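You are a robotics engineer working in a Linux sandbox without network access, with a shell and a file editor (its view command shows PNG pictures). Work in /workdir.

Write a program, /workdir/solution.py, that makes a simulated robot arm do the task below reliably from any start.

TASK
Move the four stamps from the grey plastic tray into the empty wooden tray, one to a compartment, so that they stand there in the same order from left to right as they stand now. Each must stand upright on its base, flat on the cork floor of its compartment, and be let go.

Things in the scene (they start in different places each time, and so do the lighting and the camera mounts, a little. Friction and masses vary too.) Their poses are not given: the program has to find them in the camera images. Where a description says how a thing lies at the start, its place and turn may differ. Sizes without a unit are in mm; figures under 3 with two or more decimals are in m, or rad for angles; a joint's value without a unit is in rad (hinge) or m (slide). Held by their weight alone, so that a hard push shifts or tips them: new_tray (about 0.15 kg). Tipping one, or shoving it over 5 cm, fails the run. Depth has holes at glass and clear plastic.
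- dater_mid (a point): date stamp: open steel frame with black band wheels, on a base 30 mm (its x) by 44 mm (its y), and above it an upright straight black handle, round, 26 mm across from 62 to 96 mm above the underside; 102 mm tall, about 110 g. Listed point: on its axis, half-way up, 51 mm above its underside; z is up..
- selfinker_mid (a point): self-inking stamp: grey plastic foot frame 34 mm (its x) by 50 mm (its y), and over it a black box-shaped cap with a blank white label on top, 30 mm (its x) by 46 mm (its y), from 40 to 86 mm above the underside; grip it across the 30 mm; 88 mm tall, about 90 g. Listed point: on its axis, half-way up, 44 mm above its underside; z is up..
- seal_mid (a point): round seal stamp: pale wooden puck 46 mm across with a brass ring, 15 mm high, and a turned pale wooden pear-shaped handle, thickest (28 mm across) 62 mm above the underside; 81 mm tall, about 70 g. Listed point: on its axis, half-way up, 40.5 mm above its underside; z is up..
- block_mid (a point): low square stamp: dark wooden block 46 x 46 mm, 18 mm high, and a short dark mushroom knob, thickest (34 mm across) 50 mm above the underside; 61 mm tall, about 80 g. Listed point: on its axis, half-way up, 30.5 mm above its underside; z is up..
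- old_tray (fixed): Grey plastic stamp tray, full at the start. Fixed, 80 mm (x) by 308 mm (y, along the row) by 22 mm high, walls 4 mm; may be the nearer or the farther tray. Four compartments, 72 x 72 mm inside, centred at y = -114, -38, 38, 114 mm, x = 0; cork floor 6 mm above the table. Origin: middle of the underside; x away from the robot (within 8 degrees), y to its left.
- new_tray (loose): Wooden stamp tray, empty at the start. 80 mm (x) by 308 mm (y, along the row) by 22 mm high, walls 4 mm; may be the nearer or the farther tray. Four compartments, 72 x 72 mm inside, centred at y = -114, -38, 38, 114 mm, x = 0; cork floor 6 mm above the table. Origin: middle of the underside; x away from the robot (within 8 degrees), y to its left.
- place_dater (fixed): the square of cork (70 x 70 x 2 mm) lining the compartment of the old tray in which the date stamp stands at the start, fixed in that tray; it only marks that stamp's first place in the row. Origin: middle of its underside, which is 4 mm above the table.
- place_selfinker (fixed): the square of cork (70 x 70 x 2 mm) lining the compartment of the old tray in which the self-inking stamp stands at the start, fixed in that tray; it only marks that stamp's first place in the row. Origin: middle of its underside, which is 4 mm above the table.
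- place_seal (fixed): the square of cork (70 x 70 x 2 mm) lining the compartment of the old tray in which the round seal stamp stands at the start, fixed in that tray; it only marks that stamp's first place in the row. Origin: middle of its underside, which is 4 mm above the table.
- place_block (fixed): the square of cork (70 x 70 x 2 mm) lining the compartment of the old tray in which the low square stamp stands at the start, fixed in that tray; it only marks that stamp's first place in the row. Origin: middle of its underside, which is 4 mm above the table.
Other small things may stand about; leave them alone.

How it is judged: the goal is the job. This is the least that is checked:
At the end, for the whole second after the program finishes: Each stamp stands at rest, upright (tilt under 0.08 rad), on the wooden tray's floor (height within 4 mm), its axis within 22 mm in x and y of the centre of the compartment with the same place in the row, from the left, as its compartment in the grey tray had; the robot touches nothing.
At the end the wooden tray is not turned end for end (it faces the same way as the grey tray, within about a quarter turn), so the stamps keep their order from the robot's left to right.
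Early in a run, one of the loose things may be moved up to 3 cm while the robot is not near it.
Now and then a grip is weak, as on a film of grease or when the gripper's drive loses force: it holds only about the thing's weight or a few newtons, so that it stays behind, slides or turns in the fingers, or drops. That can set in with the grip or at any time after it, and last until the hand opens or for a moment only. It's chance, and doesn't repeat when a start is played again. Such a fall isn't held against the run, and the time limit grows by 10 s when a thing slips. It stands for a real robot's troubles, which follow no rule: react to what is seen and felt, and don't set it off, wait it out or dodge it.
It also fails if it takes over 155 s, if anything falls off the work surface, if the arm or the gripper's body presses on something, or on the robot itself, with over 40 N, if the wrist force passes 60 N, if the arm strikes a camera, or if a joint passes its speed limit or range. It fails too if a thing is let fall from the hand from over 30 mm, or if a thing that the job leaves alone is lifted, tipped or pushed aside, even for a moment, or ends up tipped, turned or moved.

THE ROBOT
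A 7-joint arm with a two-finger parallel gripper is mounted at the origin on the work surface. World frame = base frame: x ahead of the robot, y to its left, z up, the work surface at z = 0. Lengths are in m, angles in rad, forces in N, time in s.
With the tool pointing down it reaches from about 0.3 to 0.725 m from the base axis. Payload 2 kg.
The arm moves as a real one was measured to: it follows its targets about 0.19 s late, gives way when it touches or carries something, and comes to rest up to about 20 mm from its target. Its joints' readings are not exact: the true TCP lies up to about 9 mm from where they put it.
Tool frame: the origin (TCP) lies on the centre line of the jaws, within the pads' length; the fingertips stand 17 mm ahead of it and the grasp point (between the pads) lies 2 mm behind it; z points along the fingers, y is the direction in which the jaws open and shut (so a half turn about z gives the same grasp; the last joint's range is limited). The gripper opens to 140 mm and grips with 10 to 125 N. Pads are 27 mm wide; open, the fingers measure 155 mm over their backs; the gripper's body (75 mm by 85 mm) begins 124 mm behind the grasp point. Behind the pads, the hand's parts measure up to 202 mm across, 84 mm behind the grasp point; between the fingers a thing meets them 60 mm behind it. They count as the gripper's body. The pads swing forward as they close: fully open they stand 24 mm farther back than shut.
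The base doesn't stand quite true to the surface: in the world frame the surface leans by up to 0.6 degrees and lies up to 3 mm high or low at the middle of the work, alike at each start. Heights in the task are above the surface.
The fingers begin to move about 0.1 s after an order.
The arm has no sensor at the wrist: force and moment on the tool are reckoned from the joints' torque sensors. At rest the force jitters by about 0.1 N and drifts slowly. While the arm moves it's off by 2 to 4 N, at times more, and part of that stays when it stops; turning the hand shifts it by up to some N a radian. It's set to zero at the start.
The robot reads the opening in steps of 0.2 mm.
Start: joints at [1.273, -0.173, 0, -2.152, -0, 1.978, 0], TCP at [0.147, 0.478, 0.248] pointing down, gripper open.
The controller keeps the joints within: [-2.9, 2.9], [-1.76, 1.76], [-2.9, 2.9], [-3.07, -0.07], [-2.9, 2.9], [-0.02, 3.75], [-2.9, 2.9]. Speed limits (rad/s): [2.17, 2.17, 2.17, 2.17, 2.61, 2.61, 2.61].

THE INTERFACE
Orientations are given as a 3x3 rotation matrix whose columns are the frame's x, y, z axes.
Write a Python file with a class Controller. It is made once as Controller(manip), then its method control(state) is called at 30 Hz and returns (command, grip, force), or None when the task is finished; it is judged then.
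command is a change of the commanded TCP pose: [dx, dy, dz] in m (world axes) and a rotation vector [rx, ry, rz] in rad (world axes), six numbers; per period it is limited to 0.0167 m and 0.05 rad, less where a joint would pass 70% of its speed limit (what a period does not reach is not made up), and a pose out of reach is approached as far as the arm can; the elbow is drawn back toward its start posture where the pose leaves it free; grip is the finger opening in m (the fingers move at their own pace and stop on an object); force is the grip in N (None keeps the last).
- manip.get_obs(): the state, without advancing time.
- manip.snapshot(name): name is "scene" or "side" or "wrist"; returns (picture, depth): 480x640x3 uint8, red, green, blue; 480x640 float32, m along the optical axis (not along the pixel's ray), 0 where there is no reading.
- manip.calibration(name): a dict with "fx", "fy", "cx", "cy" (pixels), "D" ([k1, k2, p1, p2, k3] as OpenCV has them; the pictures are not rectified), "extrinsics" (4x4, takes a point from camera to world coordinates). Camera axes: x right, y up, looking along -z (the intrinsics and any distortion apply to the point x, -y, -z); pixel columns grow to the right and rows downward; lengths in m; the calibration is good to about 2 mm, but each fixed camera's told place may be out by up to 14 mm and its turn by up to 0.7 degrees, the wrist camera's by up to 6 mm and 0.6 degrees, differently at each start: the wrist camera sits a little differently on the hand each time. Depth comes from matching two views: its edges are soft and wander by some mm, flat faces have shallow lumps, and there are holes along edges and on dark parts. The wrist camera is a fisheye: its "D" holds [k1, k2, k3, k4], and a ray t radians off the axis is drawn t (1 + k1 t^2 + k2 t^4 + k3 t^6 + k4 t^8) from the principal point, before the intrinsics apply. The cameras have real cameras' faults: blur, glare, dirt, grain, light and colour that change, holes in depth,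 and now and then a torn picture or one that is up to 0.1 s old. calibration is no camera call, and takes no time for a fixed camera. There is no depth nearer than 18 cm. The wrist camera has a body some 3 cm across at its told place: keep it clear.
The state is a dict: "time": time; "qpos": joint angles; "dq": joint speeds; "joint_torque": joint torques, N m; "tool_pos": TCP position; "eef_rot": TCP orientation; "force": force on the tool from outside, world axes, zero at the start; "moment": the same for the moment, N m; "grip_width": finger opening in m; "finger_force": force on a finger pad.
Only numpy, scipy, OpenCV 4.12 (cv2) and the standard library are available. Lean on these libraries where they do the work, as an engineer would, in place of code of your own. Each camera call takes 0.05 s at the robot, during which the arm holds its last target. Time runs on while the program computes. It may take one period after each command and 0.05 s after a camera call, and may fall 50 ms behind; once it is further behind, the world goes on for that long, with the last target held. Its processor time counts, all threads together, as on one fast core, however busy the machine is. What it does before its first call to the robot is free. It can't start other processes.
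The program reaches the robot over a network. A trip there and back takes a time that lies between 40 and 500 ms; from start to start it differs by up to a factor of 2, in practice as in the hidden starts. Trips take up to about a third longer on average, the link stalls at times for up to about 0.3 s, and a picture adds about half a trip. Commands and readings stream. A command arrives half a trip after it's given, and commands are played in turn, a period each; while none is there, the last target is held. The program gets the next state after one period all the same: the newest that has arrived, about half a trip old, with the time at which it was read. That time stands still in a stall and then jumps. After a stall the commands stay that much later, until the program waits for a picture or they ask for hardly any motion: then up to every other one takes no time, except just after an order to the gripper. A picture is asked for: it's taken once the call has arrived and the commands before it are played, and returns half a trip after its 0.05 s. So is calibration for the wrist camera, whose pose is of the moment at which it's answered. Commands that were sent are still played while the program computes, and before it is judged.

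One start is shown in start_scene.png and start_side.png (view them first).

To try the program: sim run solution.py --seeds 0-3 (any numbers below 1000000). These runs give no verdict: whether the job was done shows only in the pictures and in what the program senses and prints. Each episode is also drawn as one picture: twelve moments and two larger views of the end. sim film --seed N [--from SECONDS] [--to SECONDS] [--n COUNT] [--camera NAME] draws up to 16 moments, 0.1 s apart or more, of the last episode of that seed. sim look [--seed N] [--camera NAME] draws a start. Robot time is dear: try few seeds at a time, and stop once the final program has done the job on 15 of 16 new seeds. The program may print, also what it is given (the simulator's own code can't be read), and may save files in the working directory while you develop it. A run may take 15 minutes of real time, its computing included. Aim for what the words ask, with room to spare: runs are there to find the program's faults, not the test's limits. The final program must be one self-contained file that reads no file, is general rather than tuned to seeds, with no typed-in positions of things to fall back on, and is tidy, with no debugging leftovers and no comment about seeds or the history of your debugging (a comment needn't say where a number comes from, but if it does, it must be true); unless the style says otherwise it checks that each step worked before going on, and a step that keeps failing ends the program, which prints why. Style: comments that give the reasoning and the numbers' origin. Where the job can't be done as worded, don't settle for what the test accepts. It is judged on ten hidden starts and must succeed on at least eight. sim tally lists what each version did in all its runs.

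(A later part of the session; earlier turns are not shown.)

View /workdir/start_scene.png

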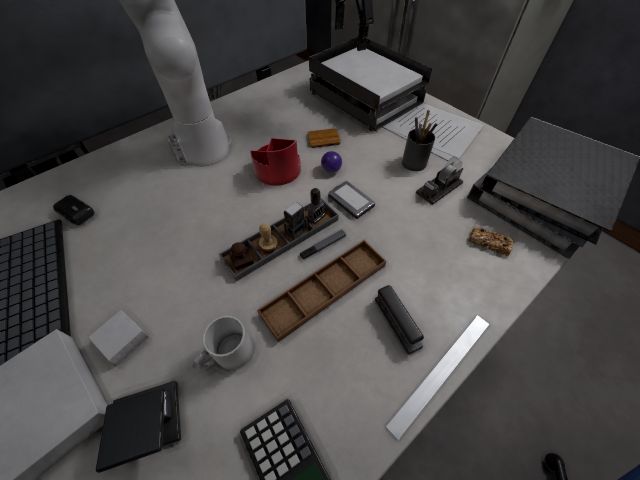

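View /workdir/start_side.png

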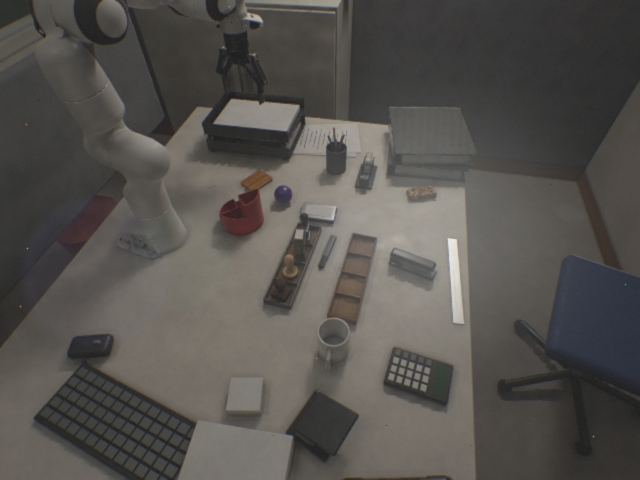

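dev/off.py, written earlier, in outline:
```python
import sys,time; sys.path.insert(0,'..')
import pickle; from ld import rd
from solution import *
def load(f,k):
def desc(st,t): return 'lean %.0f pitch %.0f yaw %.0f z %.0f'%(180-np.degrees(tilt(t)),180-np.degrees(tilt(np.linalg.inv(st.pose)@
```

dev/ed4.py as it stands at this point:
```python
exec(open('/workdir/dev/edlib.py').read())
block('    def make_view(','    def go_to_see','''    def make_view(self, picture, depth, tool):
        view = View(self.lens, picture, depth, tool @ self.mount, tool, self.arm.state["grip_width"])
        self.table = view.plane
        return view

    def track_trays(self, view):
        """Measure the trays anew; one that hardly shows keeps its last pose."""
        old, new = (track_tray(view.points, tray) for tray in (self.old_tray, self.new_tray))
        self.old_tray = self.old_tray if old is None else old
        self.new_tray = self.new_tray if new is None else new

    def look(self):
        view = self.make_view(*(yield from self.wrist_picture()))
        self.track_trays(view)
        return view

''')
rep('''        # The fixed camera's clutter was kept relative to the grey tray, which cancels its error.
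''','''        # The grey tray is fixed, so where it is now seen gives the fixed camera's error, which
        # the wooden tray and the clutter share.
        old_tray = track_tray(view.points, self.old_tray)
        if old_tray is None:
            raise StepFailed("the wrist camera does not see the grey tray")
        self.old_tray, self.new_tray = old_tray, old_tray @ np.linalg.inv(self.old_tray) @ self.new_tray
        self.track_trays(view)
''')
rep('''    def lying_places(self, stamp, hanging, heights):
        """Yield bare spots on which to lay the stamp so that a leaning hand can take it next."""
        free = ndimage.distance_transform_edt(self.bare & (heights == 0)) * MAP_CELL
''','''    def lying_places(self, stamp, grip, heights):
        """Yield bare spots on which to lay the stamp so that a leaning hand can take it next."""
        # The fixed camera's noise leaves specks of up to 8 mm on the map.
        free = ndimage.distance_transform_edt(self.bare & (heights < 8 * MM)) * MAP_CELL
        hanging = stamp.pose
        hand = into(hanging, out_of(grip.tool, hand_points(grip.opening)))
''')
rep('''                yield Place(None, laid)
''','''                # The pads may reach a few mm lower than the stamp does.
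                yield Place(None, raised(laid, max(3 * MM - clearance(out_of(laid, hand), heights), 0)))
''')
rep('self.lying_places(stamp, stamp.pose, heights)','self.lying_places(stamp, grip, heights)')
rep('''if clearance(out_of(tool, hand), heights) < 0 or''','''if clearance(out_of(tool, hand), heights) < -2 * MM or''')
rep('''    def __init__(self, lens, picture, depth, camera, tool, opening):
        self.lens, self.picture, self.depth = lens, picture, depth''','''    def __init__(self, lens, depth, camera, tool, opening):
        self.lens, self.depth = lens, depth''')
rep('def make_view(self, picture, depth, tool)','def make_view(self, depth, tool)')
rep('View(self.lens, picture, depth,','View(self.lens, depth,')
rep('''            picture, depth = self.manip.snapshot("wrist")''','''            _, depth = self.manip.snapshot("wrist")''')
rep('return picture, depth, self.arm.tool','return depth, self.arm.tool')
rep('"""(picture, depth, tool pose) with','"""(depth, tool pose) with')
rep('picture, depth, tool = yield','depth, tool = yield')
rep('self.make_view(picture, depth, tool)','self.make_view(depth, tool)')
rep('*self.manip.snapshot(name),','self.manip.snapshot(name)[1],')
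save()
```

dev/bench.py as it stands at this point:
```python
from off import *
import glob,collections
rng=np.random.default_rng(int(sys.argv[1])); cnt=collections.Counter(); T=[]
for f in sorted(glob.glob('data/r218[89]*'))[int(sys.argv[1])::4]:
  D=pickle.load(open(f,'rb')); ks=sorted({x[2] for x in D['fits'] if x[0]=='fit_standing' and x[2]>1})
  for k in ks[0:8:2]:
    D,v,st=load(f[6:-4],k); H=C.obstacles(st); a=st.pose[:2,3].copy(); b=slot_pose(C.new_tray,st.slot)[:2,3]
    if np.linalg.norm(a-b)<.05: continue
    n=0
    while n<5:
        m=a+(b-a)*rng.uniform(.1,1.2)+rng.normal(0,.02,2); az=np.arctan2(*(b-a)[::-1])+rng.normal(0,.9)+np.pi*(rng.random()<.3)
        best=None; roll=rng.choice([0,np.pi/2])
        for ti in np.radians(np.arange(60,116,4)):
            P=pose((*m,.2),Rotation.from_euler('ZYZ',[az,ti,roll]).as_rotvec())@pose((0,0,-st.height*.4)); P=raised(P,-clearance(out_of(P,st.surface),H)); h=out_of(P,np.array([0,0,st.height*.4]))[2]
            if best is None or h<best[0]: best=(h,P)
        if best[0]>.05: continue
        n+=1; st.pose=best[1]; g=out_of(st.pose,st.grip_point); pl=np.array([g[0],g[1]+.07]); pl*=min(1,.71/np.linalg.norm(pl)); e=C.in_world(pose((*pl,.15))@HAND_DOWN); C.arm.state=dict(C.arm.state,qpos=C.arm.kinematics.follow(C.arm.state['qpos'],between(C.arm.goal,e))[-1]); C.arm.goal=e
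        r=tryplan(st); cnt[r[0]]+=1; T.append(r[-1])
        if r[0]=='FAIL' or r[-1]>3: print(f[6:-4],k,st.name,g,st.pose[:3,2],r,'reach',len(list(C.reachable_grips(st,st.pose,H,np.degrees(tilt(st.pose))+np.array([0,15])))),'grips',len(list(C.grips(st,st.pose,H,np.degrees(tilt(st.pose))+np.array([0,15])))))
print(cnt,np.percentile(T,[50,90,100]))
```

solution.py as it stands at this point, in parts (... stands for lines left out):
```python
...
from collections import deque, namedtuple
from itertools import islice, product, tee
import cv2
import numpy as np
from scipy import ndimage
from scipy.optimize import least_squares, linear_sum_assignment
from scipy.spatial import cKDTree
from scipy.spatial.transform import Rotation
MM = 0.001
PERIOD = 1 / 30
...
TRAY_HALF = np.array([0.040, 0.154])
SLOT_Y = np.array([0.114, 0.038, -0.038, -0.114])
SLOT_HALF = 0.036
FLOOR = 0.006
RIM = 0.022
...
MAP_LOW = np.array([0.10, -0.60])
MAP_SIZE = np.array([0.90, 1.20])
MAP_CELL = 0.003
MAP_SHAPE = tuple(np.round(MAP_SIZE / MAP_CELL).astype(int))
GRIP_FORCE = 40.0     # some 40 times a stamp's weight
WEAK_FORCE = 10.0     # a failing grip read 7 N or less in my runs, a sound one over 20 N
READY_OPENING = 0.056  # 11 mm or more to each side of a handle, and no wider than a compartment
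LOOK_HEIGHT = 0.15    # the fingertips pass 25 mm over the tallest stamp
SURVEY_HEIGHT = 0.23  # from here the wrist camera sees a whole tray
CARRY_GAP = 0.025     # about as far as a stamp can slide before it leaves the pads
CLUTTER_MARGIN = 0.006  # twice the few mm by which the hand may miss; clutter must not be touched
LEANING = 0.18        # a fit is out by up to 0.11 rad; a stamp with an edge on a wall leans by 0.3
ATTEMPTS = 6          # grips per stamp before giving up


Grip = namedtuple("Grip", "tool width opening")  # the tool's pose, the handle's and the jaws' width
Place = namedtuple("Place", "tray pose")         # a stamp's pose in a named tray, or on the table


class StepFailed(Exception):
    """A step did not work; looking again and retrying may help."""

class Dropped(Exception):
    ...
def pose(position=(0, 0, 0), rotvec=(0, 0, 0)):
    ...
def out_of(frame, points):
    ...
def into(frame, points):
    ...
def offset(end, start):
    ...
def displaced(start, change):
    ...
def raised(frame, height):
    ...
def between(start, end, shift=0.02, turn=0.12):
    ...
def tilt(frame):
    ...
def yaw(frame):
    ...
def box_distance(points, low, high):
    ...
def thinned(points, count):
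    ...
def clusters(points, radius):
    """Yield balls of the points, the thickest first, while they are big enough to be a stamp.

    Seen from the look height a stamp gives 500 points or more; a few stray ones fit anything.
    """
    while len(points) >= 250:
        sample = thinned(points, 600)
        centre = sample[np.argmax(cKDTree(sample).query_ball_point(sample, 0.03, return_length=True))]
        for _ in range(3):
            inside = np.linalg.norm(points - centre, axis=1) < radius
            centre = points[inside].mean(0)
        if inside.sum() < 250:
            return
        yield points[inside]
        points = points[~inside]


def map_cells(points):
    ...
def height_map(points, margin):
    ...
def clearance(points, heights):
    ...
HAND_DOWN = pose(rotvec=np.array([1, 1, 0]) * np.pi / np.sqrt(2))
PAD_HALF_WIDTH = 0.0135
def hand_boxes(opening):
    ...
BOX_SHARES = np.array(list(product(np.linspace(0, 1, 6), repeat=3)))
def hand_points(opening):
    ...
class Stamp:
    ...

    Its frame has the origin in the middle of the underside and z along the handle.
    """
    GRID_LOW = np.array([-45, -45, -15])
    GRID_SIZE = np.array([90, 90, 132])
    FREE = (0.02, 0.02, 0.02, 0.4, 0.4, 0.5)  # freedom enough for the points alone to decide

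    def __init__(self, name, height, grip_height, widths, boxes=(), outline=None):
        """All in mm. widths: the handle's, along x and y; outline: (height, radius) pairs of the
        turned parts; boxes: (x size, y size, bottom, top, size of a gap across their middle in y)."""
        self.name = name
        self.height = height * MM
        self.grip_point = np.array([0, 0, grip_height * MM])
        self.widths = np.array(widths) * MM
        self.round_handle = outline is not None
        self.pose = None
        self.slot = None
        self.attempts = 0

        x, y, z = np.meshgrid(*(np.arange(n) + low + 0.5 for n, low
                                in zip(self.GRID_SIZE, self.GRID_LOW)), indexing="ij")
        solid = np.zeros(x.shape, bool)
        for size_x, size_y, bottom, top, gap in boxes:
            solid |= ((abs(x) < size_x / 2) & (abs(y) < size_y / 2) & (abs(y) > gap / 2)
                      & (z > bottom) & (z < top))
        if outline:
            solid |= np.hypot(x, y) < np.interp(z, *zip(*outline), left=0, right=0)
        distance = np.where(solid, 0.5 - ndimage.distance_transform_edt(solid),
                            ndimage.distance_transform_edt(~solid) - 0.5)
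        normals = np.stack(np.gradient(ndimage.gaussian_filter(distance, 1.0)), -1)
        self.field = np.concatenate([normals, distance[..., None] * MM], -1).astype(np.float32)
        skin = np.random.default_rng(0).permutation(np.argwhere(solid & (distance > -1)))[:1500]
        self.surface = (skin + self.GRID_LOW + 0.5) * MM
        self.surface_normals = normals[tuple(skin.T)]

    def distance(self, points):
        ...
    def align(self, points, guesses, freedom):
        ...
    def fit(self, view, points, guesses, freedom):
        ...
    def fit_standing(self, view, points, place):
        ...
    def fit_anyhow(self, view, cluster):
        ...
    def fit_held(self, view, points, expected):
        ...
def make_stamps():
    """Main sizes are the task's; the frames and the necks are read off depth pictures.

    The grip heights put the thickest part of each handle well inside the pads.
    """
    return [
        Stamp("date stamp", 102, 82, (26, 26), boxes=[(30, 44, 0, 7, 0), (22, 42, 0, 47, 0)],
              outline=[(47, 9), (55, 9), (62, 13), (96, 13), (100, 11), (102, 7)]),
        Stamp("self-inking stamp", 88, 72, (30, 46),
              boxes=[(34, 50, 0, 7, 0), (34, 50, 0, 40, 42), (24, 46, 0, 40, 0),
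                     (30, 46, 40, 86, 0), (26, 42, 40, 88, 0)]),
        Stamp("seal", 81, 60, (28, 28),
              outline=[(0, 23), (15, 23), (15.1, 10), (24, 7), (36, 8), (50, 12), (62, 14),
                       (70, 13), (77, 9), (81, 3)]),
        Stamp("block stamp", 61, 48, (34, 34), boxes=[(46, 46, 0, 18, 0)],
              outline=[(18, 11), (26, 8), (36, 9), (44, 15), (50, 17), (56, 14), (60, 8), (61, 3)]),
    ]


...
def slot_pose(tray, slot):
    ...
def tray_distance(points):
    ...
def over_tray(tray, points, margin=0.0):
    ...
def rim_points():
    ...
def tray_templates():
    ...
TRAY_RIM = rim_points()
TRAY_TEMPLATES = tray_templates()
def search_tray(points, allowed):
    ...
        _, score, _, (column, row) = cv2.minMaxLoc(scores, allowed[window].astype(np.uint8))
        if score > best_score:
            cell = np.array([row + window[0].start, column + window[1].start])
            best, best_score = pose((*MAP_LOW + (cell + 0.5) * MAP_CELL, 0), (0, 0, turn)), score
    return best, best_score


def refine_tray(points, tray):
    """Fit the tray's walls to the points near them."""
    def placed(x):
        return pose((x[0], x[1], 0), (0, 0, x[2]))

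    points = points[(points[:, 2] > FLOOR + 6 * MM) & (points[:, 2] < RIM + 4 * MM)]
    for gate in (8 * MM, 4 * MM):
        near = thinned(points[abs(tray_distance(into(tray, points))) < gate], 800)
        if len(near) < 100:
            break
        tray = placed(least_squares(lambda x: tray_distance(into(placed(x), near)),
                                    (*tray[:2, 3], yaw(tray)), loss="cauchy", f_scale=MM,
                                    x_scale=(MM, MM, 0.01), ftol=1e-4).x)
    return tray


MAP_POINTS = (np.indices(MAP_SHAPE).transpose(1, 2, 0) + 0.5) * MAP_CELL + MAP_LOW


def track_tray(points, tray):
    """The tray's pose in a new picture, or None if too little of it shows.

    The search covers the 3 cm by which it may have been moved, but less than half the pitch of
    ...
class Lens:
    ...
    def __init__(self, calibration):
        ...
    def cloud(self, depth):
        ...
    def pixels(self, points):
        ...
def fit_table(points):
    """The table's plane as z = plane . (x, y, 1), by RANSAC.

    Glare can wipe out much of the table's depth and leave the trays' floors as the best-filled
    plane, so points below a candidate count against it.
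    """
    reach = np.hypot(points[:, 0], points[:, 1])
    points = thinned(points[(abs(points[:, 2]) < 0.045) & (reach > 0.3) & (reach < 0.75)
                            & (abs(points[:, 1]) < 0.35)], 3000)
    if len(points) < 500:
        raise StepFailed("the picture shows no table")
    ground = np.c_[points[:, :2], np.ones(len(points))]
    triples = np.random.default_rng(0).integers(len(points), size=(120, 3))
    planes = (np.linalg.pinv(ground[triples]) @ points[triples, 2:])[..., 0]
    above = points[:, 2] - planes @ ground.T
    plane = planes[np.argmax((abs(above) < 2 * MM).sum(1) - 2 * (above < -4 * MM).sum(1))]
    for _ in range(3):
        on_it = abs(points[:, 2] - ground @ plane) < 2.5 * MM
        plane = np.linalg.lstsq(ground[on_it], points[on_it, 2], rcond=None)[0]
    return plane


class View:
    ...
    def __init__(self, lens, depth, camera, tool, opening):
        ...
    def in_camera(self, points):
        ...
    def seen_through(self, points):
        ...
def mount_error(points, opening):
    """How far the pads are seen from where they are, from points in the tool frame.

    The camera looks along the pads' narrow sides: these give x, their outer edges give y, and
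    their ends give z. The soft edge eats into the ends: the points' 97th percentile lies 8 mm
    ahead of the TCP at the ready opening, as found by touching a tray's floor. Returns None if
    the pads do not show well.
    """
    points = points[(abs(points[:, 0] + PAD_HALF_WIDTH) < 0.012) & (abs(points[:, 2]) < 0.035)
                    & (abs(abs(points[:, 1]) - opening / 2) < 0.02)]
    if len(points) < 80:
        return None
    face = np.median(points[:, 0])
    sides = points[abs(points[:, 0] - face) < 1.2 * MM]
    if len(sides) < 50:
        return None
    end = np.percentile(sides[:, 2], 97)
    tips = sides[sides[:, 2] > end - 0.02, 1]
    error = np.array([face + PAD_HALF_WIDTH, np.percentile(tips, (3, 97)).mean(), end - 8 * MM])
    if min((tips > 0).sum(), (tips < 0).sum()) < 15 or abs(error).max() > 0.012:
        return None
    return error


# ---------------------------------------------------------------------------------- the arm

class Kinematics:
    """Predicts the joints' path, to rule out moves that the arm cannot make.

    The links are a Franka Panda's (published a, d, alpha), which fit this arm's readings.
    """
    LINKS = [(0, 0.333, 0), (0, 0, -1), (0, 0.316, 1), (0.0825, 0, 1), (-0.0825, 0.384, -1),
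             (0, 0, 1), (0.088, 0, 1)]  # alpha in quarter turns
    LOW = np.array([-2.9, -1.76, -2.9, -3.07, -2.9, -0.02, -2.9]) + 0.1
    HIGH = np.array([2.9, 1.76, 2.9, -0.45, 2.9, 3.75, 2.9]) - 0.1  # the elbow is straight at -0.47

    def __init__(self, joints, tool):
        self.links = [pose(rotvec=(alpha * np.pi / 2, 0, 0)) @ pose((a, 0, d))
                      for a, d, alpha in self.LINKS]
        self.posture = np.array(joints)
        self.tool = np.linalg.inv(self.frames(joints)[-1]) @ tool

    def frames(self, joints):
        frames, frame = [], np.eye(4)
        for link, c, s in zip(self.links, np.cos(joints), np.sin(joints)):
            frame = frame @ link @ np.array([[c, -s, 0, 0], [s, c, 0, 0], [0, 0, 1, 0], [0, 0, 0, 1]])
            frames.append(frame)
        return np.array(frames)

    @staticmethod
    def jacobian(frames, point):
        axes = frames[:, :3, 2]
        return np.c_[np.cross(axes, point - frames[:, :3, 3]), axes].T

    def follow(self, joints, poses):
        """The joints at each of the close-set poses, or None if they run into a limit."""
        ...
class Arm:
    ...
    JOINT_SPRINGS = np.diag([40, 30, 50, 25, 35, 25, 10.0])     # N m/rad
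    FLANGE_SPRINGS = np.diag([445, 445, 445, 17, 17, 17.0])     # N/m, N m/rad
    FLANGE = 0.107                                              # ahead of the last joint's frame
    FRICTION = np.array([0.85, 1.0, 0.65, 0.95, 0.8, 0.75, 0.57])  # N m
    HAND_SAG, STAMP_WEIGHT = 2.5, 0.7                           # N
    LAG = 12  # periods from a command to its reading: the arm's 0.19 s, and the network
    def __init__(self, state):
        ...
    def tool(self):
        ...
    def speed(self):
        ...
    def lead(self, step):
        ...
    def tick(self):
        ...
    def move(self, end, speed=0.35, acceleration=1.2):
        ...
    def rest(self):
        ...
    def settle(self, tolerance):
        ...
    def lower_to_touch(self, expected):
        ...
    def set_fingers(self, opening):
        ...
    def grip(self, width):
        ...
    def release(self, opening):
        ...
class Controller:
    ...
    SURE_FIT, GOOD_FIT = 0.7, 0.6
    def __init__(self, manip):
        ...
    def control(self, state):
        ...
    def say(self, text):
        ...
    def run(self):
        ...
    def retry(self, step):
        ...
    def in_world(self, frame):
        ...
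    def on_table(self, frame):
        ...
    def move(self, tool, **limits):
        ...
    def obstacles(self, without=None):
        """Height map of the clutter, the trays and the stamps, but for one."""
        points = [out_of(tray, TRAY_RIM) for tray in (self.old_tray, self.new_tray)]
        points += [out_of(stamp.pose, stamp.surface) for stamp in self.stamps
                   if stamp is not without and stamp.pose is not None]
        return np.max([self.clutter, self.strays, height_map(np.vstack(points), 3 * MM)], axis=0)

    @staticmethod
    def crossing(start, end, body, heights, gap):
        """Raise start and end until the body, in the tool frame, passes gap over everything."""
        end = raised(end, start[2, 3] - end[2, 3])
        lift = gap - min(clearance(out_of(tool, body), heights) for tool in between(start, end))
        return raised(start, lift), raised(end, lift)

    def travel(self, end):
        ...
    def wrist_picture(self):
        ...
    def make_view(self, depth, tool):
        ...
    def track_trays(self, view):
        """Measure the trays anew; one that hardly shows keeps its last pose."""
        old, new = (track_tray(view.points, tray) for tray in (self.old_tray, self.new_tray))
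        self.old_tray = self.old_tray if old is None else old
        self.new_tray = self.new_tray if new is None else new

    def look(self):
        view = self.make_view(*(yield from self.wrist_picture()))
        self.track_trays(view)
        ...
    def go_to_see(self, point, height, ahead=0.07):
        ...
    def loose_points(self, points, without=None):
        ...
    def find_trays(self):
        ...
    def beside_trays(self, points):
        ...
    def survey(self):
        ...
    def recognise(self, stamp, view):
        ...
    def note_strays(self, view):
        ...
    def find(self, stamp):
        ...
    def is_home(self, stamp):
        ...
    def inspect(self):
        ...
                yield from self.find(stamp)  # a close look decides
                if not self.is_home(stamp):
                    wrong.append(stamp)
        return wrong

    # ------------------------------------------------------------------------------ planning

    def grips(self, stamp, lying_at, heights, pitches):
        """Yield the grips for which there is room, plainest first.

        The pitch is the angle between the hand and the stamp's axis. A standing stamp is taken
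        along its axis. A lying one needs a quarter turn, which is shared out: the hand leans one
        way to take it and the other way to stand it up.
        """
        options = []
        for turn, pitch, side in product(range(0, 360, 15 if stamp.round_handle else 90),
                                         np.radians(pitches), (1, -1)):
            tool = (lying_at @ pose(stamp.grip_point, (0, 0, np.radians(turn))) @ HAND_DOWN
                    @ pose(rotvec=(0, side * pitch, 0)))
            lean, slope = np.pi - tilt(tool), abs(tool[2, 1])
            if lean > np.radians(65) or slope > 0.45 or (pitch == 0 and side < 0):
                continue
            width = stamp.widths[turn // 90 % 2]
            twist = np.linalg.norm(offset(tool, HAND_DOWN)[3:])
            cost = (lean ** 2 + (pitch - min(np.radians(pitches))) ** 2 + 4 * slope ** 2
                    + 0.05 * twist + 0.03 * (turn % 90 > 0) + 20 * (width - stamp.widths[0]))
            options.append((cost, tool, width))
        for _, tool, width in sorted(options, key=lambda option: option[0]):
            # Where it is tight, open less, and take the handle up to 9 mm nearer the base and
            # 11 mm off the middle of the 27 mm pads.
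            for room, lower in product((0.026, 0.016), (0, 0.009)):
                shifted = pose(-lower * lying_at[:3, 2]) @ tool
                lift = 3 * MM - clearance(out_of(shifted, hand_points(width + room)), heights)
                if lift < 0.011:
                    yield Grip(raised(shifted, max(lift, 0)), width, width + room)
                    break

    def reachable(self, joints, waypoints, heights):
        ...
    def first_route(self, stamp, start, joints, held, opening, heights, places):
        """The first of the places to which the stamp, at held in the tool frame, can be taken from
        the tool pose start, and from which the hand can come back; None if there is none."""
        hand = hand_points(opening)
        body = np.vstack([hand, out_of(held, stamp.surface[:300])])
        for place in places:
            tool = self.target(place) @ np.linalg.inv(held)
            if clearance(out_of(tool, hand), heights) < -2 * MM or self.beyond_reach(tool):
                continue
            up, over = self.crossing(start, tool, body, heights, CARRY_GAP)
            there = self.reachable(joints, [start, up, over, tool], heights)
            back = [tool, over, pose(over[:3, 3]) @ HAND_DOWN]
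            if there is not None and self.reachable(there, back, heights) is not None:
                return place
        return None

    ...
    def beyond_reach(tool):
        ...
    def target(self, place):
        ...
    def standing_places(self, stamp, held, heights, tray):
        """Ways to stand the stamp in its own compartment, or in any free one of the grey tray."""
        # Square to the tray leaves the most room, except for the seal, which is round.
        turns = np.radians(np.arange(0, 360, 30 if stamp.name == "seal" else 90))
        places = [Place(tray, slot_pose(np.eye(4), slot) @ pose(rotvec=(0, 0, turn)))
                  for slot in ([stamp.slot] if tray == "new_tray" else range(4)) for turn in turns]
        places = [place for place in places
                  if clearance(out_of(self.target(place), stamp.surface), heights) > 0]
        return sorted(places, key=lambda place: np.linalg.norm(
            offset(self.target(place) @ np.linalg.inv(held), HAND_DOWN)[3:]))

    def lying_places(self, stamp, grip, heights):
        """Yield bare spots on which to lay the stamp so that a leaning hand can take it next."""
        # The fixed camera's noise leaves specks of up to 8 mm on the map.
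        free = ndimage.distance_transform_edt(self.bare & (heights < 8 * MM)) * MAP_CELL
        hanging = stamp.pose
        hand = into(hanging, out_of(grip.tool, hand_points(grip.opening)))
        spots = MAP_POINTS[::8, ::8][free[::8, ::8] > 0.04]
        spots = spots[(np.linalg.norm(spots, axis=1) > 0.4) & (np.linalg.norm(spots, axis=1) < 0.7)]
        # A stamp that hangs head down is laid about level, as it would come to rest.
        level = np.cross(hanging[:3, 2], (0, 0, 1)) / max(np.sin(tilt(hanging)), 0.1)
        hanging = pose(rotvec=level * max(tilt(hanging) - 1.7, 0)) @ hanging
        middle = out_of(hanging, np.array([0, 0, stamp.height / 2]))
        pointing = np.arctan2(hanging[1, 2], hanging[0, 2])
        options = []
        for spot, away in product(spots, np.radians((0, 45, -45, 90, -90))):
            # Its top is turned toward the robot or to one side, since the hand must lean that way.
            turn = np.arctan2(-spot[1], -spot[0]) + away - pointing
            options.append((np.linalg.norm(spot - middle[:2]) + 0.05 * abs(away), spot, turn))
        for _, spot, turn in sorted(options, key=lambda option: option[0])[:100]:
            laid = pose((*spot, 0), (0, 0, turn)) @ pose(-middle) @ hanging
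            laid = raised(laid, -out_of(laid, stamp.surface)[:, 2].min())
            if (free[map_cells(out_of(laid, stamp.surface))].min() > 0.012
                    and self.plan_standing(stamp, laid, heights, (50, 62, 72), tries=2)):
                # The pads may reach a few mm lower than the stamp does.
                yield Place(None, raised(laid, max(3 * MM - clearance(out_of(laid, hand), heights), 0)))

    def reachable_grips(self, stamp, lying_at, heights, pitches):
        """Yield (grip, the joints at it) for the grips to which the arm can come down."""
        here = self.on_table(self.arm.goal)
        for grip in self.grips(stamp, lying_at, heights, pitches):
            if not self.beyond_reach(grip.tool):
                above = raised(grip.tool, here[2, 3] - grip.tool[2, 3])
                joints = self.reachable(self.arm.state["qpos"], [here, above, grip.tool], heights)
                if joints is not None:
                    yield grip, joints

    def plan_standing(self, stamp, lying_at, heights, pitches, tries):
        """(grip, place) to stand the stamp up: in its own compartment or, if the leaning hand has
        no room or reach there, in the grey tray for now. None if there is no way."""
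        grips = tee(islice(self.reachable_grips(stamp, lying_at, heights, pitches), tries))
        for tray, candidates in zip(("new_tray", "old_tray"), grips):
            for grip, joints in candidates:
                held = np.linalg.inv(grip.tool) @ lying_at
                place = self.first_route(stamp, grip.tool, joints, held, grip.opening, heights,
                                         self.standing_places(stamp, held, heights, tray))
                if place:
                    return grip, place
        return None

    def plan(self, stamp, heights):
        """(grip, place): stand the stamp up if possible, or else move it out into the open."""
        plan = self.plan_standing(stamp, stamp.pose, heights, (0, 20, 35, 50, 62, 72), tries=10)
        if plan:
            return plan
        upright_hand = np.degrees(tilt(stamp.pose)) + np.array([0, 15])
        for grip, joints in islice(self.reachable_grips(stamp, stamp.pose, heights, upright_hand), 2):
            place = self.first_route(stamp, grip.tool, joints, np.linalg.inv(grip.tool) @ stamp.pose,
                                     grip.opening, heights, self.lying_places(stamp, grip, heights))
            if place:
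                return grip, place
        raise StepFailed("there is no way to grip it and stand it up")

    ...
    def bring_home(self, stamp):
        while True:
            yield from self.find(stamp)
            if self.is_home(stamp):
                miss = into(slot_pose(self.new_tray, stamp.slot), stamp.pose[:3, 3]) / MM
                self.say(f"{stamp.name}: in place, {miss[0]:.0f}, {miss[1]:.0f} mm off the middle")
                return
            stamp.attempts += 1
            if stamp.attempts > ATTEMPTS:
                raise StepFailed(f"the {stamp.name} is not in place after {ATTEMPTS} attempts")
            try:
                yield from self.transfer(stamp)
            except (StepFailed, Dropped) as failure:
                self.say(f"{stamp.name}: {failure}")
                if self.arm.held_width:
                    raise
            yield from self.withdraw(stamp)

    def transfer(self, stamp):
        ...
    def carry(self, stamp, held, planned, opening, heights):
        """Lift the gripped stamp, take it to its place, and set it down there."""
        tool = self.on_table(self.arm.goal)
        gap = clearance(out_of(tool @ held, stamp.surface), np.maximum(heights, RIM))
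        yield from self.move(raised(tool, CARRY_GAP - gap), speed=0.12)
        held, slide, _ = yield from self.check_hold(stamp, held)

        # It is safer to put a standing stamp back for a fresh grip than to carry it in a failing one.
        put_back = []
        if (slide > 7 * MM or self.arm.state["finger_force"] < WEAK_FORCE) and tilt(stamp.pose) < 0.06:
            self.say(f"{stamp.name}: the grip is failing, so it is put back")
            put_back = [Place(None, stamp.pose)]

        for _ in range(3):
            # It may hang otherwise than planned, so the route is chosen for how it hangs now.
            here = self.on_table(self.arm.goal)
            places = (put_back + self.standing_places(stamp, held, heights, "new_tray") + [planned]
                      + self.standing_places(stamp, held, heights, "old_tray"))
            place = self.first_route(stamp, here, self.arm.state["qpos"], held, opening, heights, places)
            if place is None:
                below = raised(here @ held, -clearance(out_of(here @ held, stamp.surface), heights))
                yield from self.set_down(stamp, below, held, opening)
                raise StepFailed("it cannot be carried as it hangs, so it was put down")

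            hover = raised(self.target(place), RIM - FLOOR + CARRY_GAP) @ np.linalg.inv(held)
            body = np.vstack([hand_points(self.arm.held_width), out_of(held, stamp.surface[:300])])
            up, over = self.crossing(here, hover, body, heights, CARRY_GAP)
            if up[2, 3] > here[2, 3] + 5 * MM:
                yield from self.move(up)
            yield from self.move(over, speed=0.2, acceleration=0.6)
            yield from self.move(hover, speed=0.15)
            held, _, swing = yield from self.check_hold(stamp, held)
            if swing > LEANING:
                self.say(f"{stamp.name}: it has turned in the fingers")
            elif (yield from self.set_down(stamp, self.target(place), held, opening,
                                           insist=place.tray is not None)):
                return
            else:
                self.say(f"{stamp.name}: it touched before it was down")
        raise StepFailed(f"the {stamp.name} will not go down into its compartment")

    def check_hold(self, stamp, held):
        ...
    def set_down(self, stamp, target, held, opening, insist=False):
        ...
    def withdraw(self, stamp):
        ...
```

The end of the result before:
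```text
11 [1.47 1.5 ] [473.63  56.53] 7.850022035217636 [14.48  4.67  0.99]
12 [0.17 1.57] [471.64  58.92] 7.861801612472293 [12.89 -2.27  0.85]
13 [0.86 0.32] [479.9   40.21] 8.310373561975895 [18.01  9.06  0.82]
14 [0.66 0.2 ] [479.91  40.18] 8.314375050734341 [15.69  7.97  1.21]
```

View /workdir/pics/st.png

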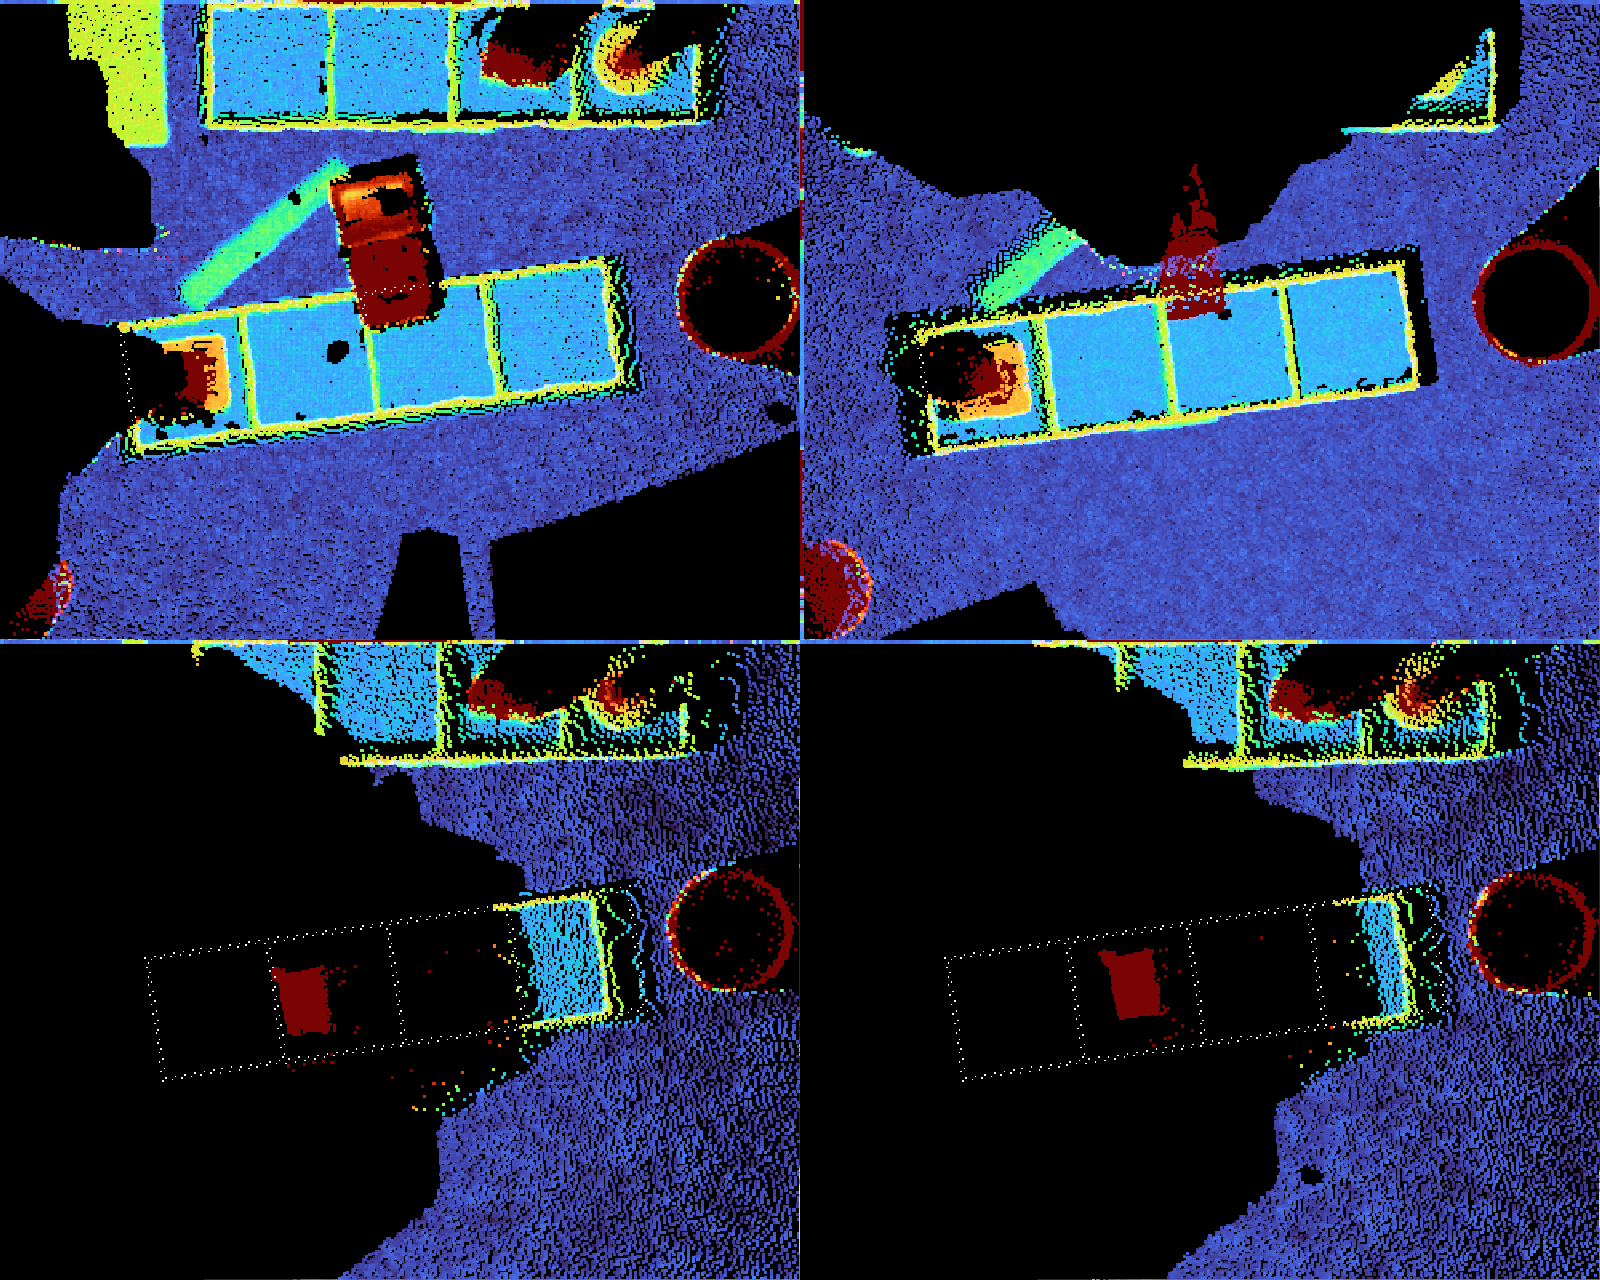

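```bash
cd /workdir; cat > dev/ed6.py <<'E'
exec(open('/workdir/dev/edlib.py').read())
block('def refine_tray(','MAP_POINTS =','''def refine_tray(points, tray, turn=True):
    """Fit the tray's walls to the points near them, by shifting it and, if allowed, turning it."""
    def moved(x):
        return tray @ pose((x[0], x[1], 0), (0, 0, x[2] * turn))

    points = points[(points[:, 2] > FLOOR + 6 * MM) & (points[:, 2] < RIM + 4 * MM)]
    for gate in (8 * MM, 4 * MM):
        near = thinned(points[abs(tray_distance(into(tray, points))) < gate], 800)
        if len(near) < 100:
            break
        # The last two residuals hold it gently in a direction in which no wall shows.
        tray = moved(least_squares(lambda x: np.r_[tray_distance(into(moved(x), near)), x[:2]],
                                   np.zeros(3), loss="cauchy", f_scale=MM, x_scale=(MM, MM, 0.01),
                                   ftol=1e-4, gtol=None).x)
    return tray


''')
rep('''        """Measure the trays anew; one that hardly shows keeps its last pose."""
''','''        """Measure the trays anew; one that hardly shows keeps its last pose."""
        if tilt(view.tool) < np.radians(150):
            # In a slanting view the false points behind a wall can pass for the wall itself, so
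            # such a view may only nudge a tray.
            self.old_tray, self.new_tray = (refine_tray(view.points, tray, turn=False)
                                            for tray in (self.old_tray, self.new_tray))
            return
''')
# holds
block('    def __init__(self, name, height, grip_height','        self.pose = None','''    def __init__(self, name, height, handle, body, boxes=(), outline=None):
        """All in mm. handle, body: where to grip, as (height, width in x, width in y or None if
        round); outline: (height, radius) pairs of the turned parts; boxes: (x size, y size,
        bottom, top, size of a gap across their middle in y)."""
        self.name = name
        self.height = height * MM
        self.handle, self.body = (Hold(np.array([0, 0, z * MM]), (x * MM, (y or x) * MM), y is None)
                                  for z, x, y in (handle, body))
        self.grip_point = self.handle.point
''')
rep('102, 82, (26, 26), boxes','102, (82, 26, None), (27, 22, 42),\n              boxes')
rep('88, 72, (30, 46),','88, (72, 30, 46), (26, 34, 50),')
rep('81, 60, (28, 28),','81, (60, 28, None), (12, 46, None),')
rep('61, 48, (34, 34), boxes','61, (48, 34, None), (12, 46, 46), boxes')
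rep('''Grip = namedtuple(''','''Hold = namedtuple("Hold", "point widths round")  # a part of a stamp by which it can be gripped
Grip = namedtuple(''')
rep('def grips(self, stamp, lying_at, heights, pitches):','def grips(hold, lying_at, heights, pitches):')
rep('    def grips(hold','    @staticmethod\n    def grips(hold')
rep('15 if stamp.round_handle else 90','15 if hold.round else 90')
rep('pose(stamp.grip_point, (0, 0, np.radians(turn)))','pose(hold.point, (0, 0, np.radians(turn)))')
rep('stamp.widths','hold.widths')
rep('def reachable_grips(self, stamp, lying_at','def reachable_grips(self, hold, lying_at')
rep('self.grips(stamp, lying_at','self.grips(hold, lying_at')
rep('self.reachable_grips(stamp, lying_at','self.reachable_grips(stamp.handle, lying_at')
rep('30 if stamp.name == "seal" else 90','30 if stamp.body.round else 90')
block('        upright_hand =','        raise StepFailed("there is no way','''        # With the hand about upright; by the body if the handle is sunk between walls.
        pitches = np.degrees(tilt(stamp.pose)) + np.array([0, 15])
        for hold in (stamp.handle, stamp.body):
            for grip, joints in islice(self.reachable_grips(hold, stamp.pose, heights, pitches), 2):
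                place = self.first_route(stamp, grip.tool, joints, np.linalg.inv(grip.tool) @ stamp.pose,
                                         grip.opening, heights, self.lying_places(stamp, heights))
                if place:
                    return grip, place
''')
rep('def lying_places(self, stamp, grip, heights)','def lying_places(self, stamp, heights)')
rep('''        # The fixed camera's noise leaves specks of up to 8 mm on the map.
        free = ndimage.distance_transform_edt(self.bare & (heights < 8 * MM)) * MAP_CELL
        hanging = stamp.pose
        hand = into(hanging, out_of(grip.tool, hand_points(grip.opening)))
''','''        free = ndimage.distance_transform_edt(self.bare & (heights < SPECKS)) * MAP_CELL
''')
rep('''        level = np.cross(hanging[:3, 2], (0, 0, 1)) / max(np.sin(tilt(hanging)), 0.1)
        hanging = pose(rotvec=level * max(tilt(hanging) - 1.7, 0)) @ hanging
''','''        axis = np.cross(stamp.pose[:3, 2], (0, 0, 1)) / max(np.sin(tilt(stamp.pose)), 0.1)
        hanging = pose(rotvec=axis * max(tilt(stamp.pose) - 1.7, 0)) @ stamp.pose
''')
block('                # The pads may reach a few mm','\n    def reachable_grips','                yield Place(None, laid)\n')
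rep('''            if clearance(out_of(tool, hand), heights) < -2 * MM or self.beyond_reach(tool):
''','''            # On the bare table the pads may touch down a little before a lying stamp does.
            points = out_of(tool, hand)
            ground = heights[map_cells(points)]
            if (points[:, 2] < np.where(ground < SPECKS, -0.012, ground)).any() or self.beyond_reach(tool):
''')
rep('''LEANING =''','''SPECKS = 0.008        # the fixed camera's noise leaves specks up to this high on the height map
LEANING =''')
block('''        for _ in range(3):
            # It may hang''','''            place = self.first_route(stamp, here''','''        for attempt in range(4):
            # It may hang otherwise than planned, so the route is chosen for how it hangs now.
            # After two failures it goes back to the grey tray, to start afresh from there.
            here = self.on_table(self.arm.goal)
            places = self.standing_places(stamp, held, heights, "old_tray")
            if attempt < 2:
                places = (put_back + self.standing_places(stamp, held, heights, "new_tray")
                          + [planned] + places)
''')
rep('f"the {stamp.name} will not go down into its compartment"','"it will not go down into a compartment"')
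rep('''                self.say(f"{stamp.name}: {failure}")
                if self.arm.held_width:
                    raise
''','''                if self.arm.held_width:  # letting go here would drop it
                    raise StepFailed(f"{stamp.name}: {failure}") from None
                self.say(f"{stamp.name}: {failure}")
''')
save()
E
python3 dev/ed6.py; cd dev; export OMP_NUM_THREADS=1 OPENBLAS_NUM_THREADS=1; python3 - <<'E'
from off import *
for k in (11,12,13,14):
    D,v,st=load('22032775',k); print(k,slot_pose(C.new_tray,1)[:2,3]*1e3,np.degrees(yaw(C.new_tray)))
for f,k in (('22023657',17),('22021074',11),('22034778',16),('21992963',15),('22032079',4)):
    C.strays*=0; D,v,st=load(f,k); C.recognise(st,v); C.note_strays(v); print(st.name,tryplan(st))
E
sed -i 's/reachable_grips(st,/reachable_grips(st.body,/; s/C.grips(st,/C.grips(st.body,/' bench.py; for i in 0 1 2 3; do python3 bench.py $i > b$i.txt 2>&1 & done; wait; cat b?.txt
```

```text
11 [473.63  56.53] 7.85005777040042
12 [471.64  58.92] 7.861803791167863
13 [478.21  61.61] 7.828242283769097
14 [478.48  40.12] 8.314375050734341
self-inking stamp ('None', 'lean 1 pitch 110 yaw -96 z 42', 0.076, array([0.43, 0.13, 0.03]), 1.6)
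date stamp ('None', 'lean 2 pitch 104 yaw -87 z 42', 0.068, array([ 0.58, -0.19,  0.02]), 0.1)
seal ('None', 'lean 8 pitch 100 yaw -96 z 29', 0.072, array([ 0.56, -0.1 ,  0.02]), 0.5)
date stamp ('FAIL', 0.0)
self-inking stamp ('None', 'lean 0 pitch 92 yaw -93 z 19', 0.072, array([ 0.55, -0.23,  0.02]), 0.1)
21885458 6 seal [ 0.61 -0.12  0.02] [-0.04 -0.93 -0.37] ('FAIL', 0.0) reach 0 grips 0
Counter({'None': 22, 'new_tray': 15, 'old_tray': 2, 'FAIL': 1}) [0.1 0.9 2. ]
21885957 10 block stamp [ 0.49 -0.02  0.02] [ 0.06 -1.   -0.03] ('None', 'lean 15 pitch 92 yaw 3 z 33', 0.06, array([ 0.62, -0.27,  0.02]), 4.2) reach 0 grips 0
21896484 10 block stamp [0.54 0.02 0.04] [ 0.96  0.14 -0.24] ('FAIL', 0.0) reach 0 grips 0
Counter({'new_tray': 22, 'old_tray': 9, 'None': 8, 'FAIL': 1}) [0.1  0.62 4.2 ]
21896889 2 block stamp [ 0.44 -0.1   0.03] [-0.63  0.68 -0.37] ('None', 'lean 0 pitch 112 yaw -137 z 41', 0.06, array([ 0.54, -0.13,  0.02]), 4.3) reach 3 grips 4
Counter({'None': 25, 'new_tray': 13, 'old_tray': 2}) [0.2  1.05 4.3 ]
21888384 10 block stamp [ 0.55 -0.02  0.03] [ 0.78  0.51 -0.37] ('None', 'lean 0 pitch 112 yaw -57 z 41', 0.06, array([0.55, 0.17, 0.02]), 4.0) reach 2 grips 4
21888384 10 block stamp [0.58 0.01 0.03] [-0.67  0.64 -0.37] ('None', 'lean 0 pitch 112 yaw -134 z 41', 0.06, array([0.59, 0.2 , 0.02]), 4.7) reach 4 grips 4
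21898487 14 block stamp [0.66 0.   0.03] [ 0.67  0.65 -0.37] ('None', 'lean 0 pitch 112 yaw -46 z 41', 0.06, array([ 0.57, -0.24,  0.02]), 4.4) reach 2 grips 4
21898487 14 block stamp [0.66 0.   0.03] [ 0.92  0.12 -0.37] ('None', 'lean 14 pitch 112 yaw -88 z 36', 0.05, array([ 0.59, -0.29,  0.02]), 8.6) reach 2 grips 4
21898487 14 block stamp [0.7  0.02 0.04] [ 0.7   0.69 -0.17] ('None', 'lean 0 pitch 100 yaw -45 z 45', 0.072, array([ 0.57, -0.24,  0.02]), 4.2) reach 2 grips 4
21898487 14 block stamp [ 0.61 -0.06  0.03] [ 0.88 -0.41  0.24] ('FAIL', 7.8) reach 1 grips 2
Counter({'new_tray': 16, 'None': 13, 'old_tray': 5, 'FAIL': 1}) [0.1  4.32 8.6 ]
```

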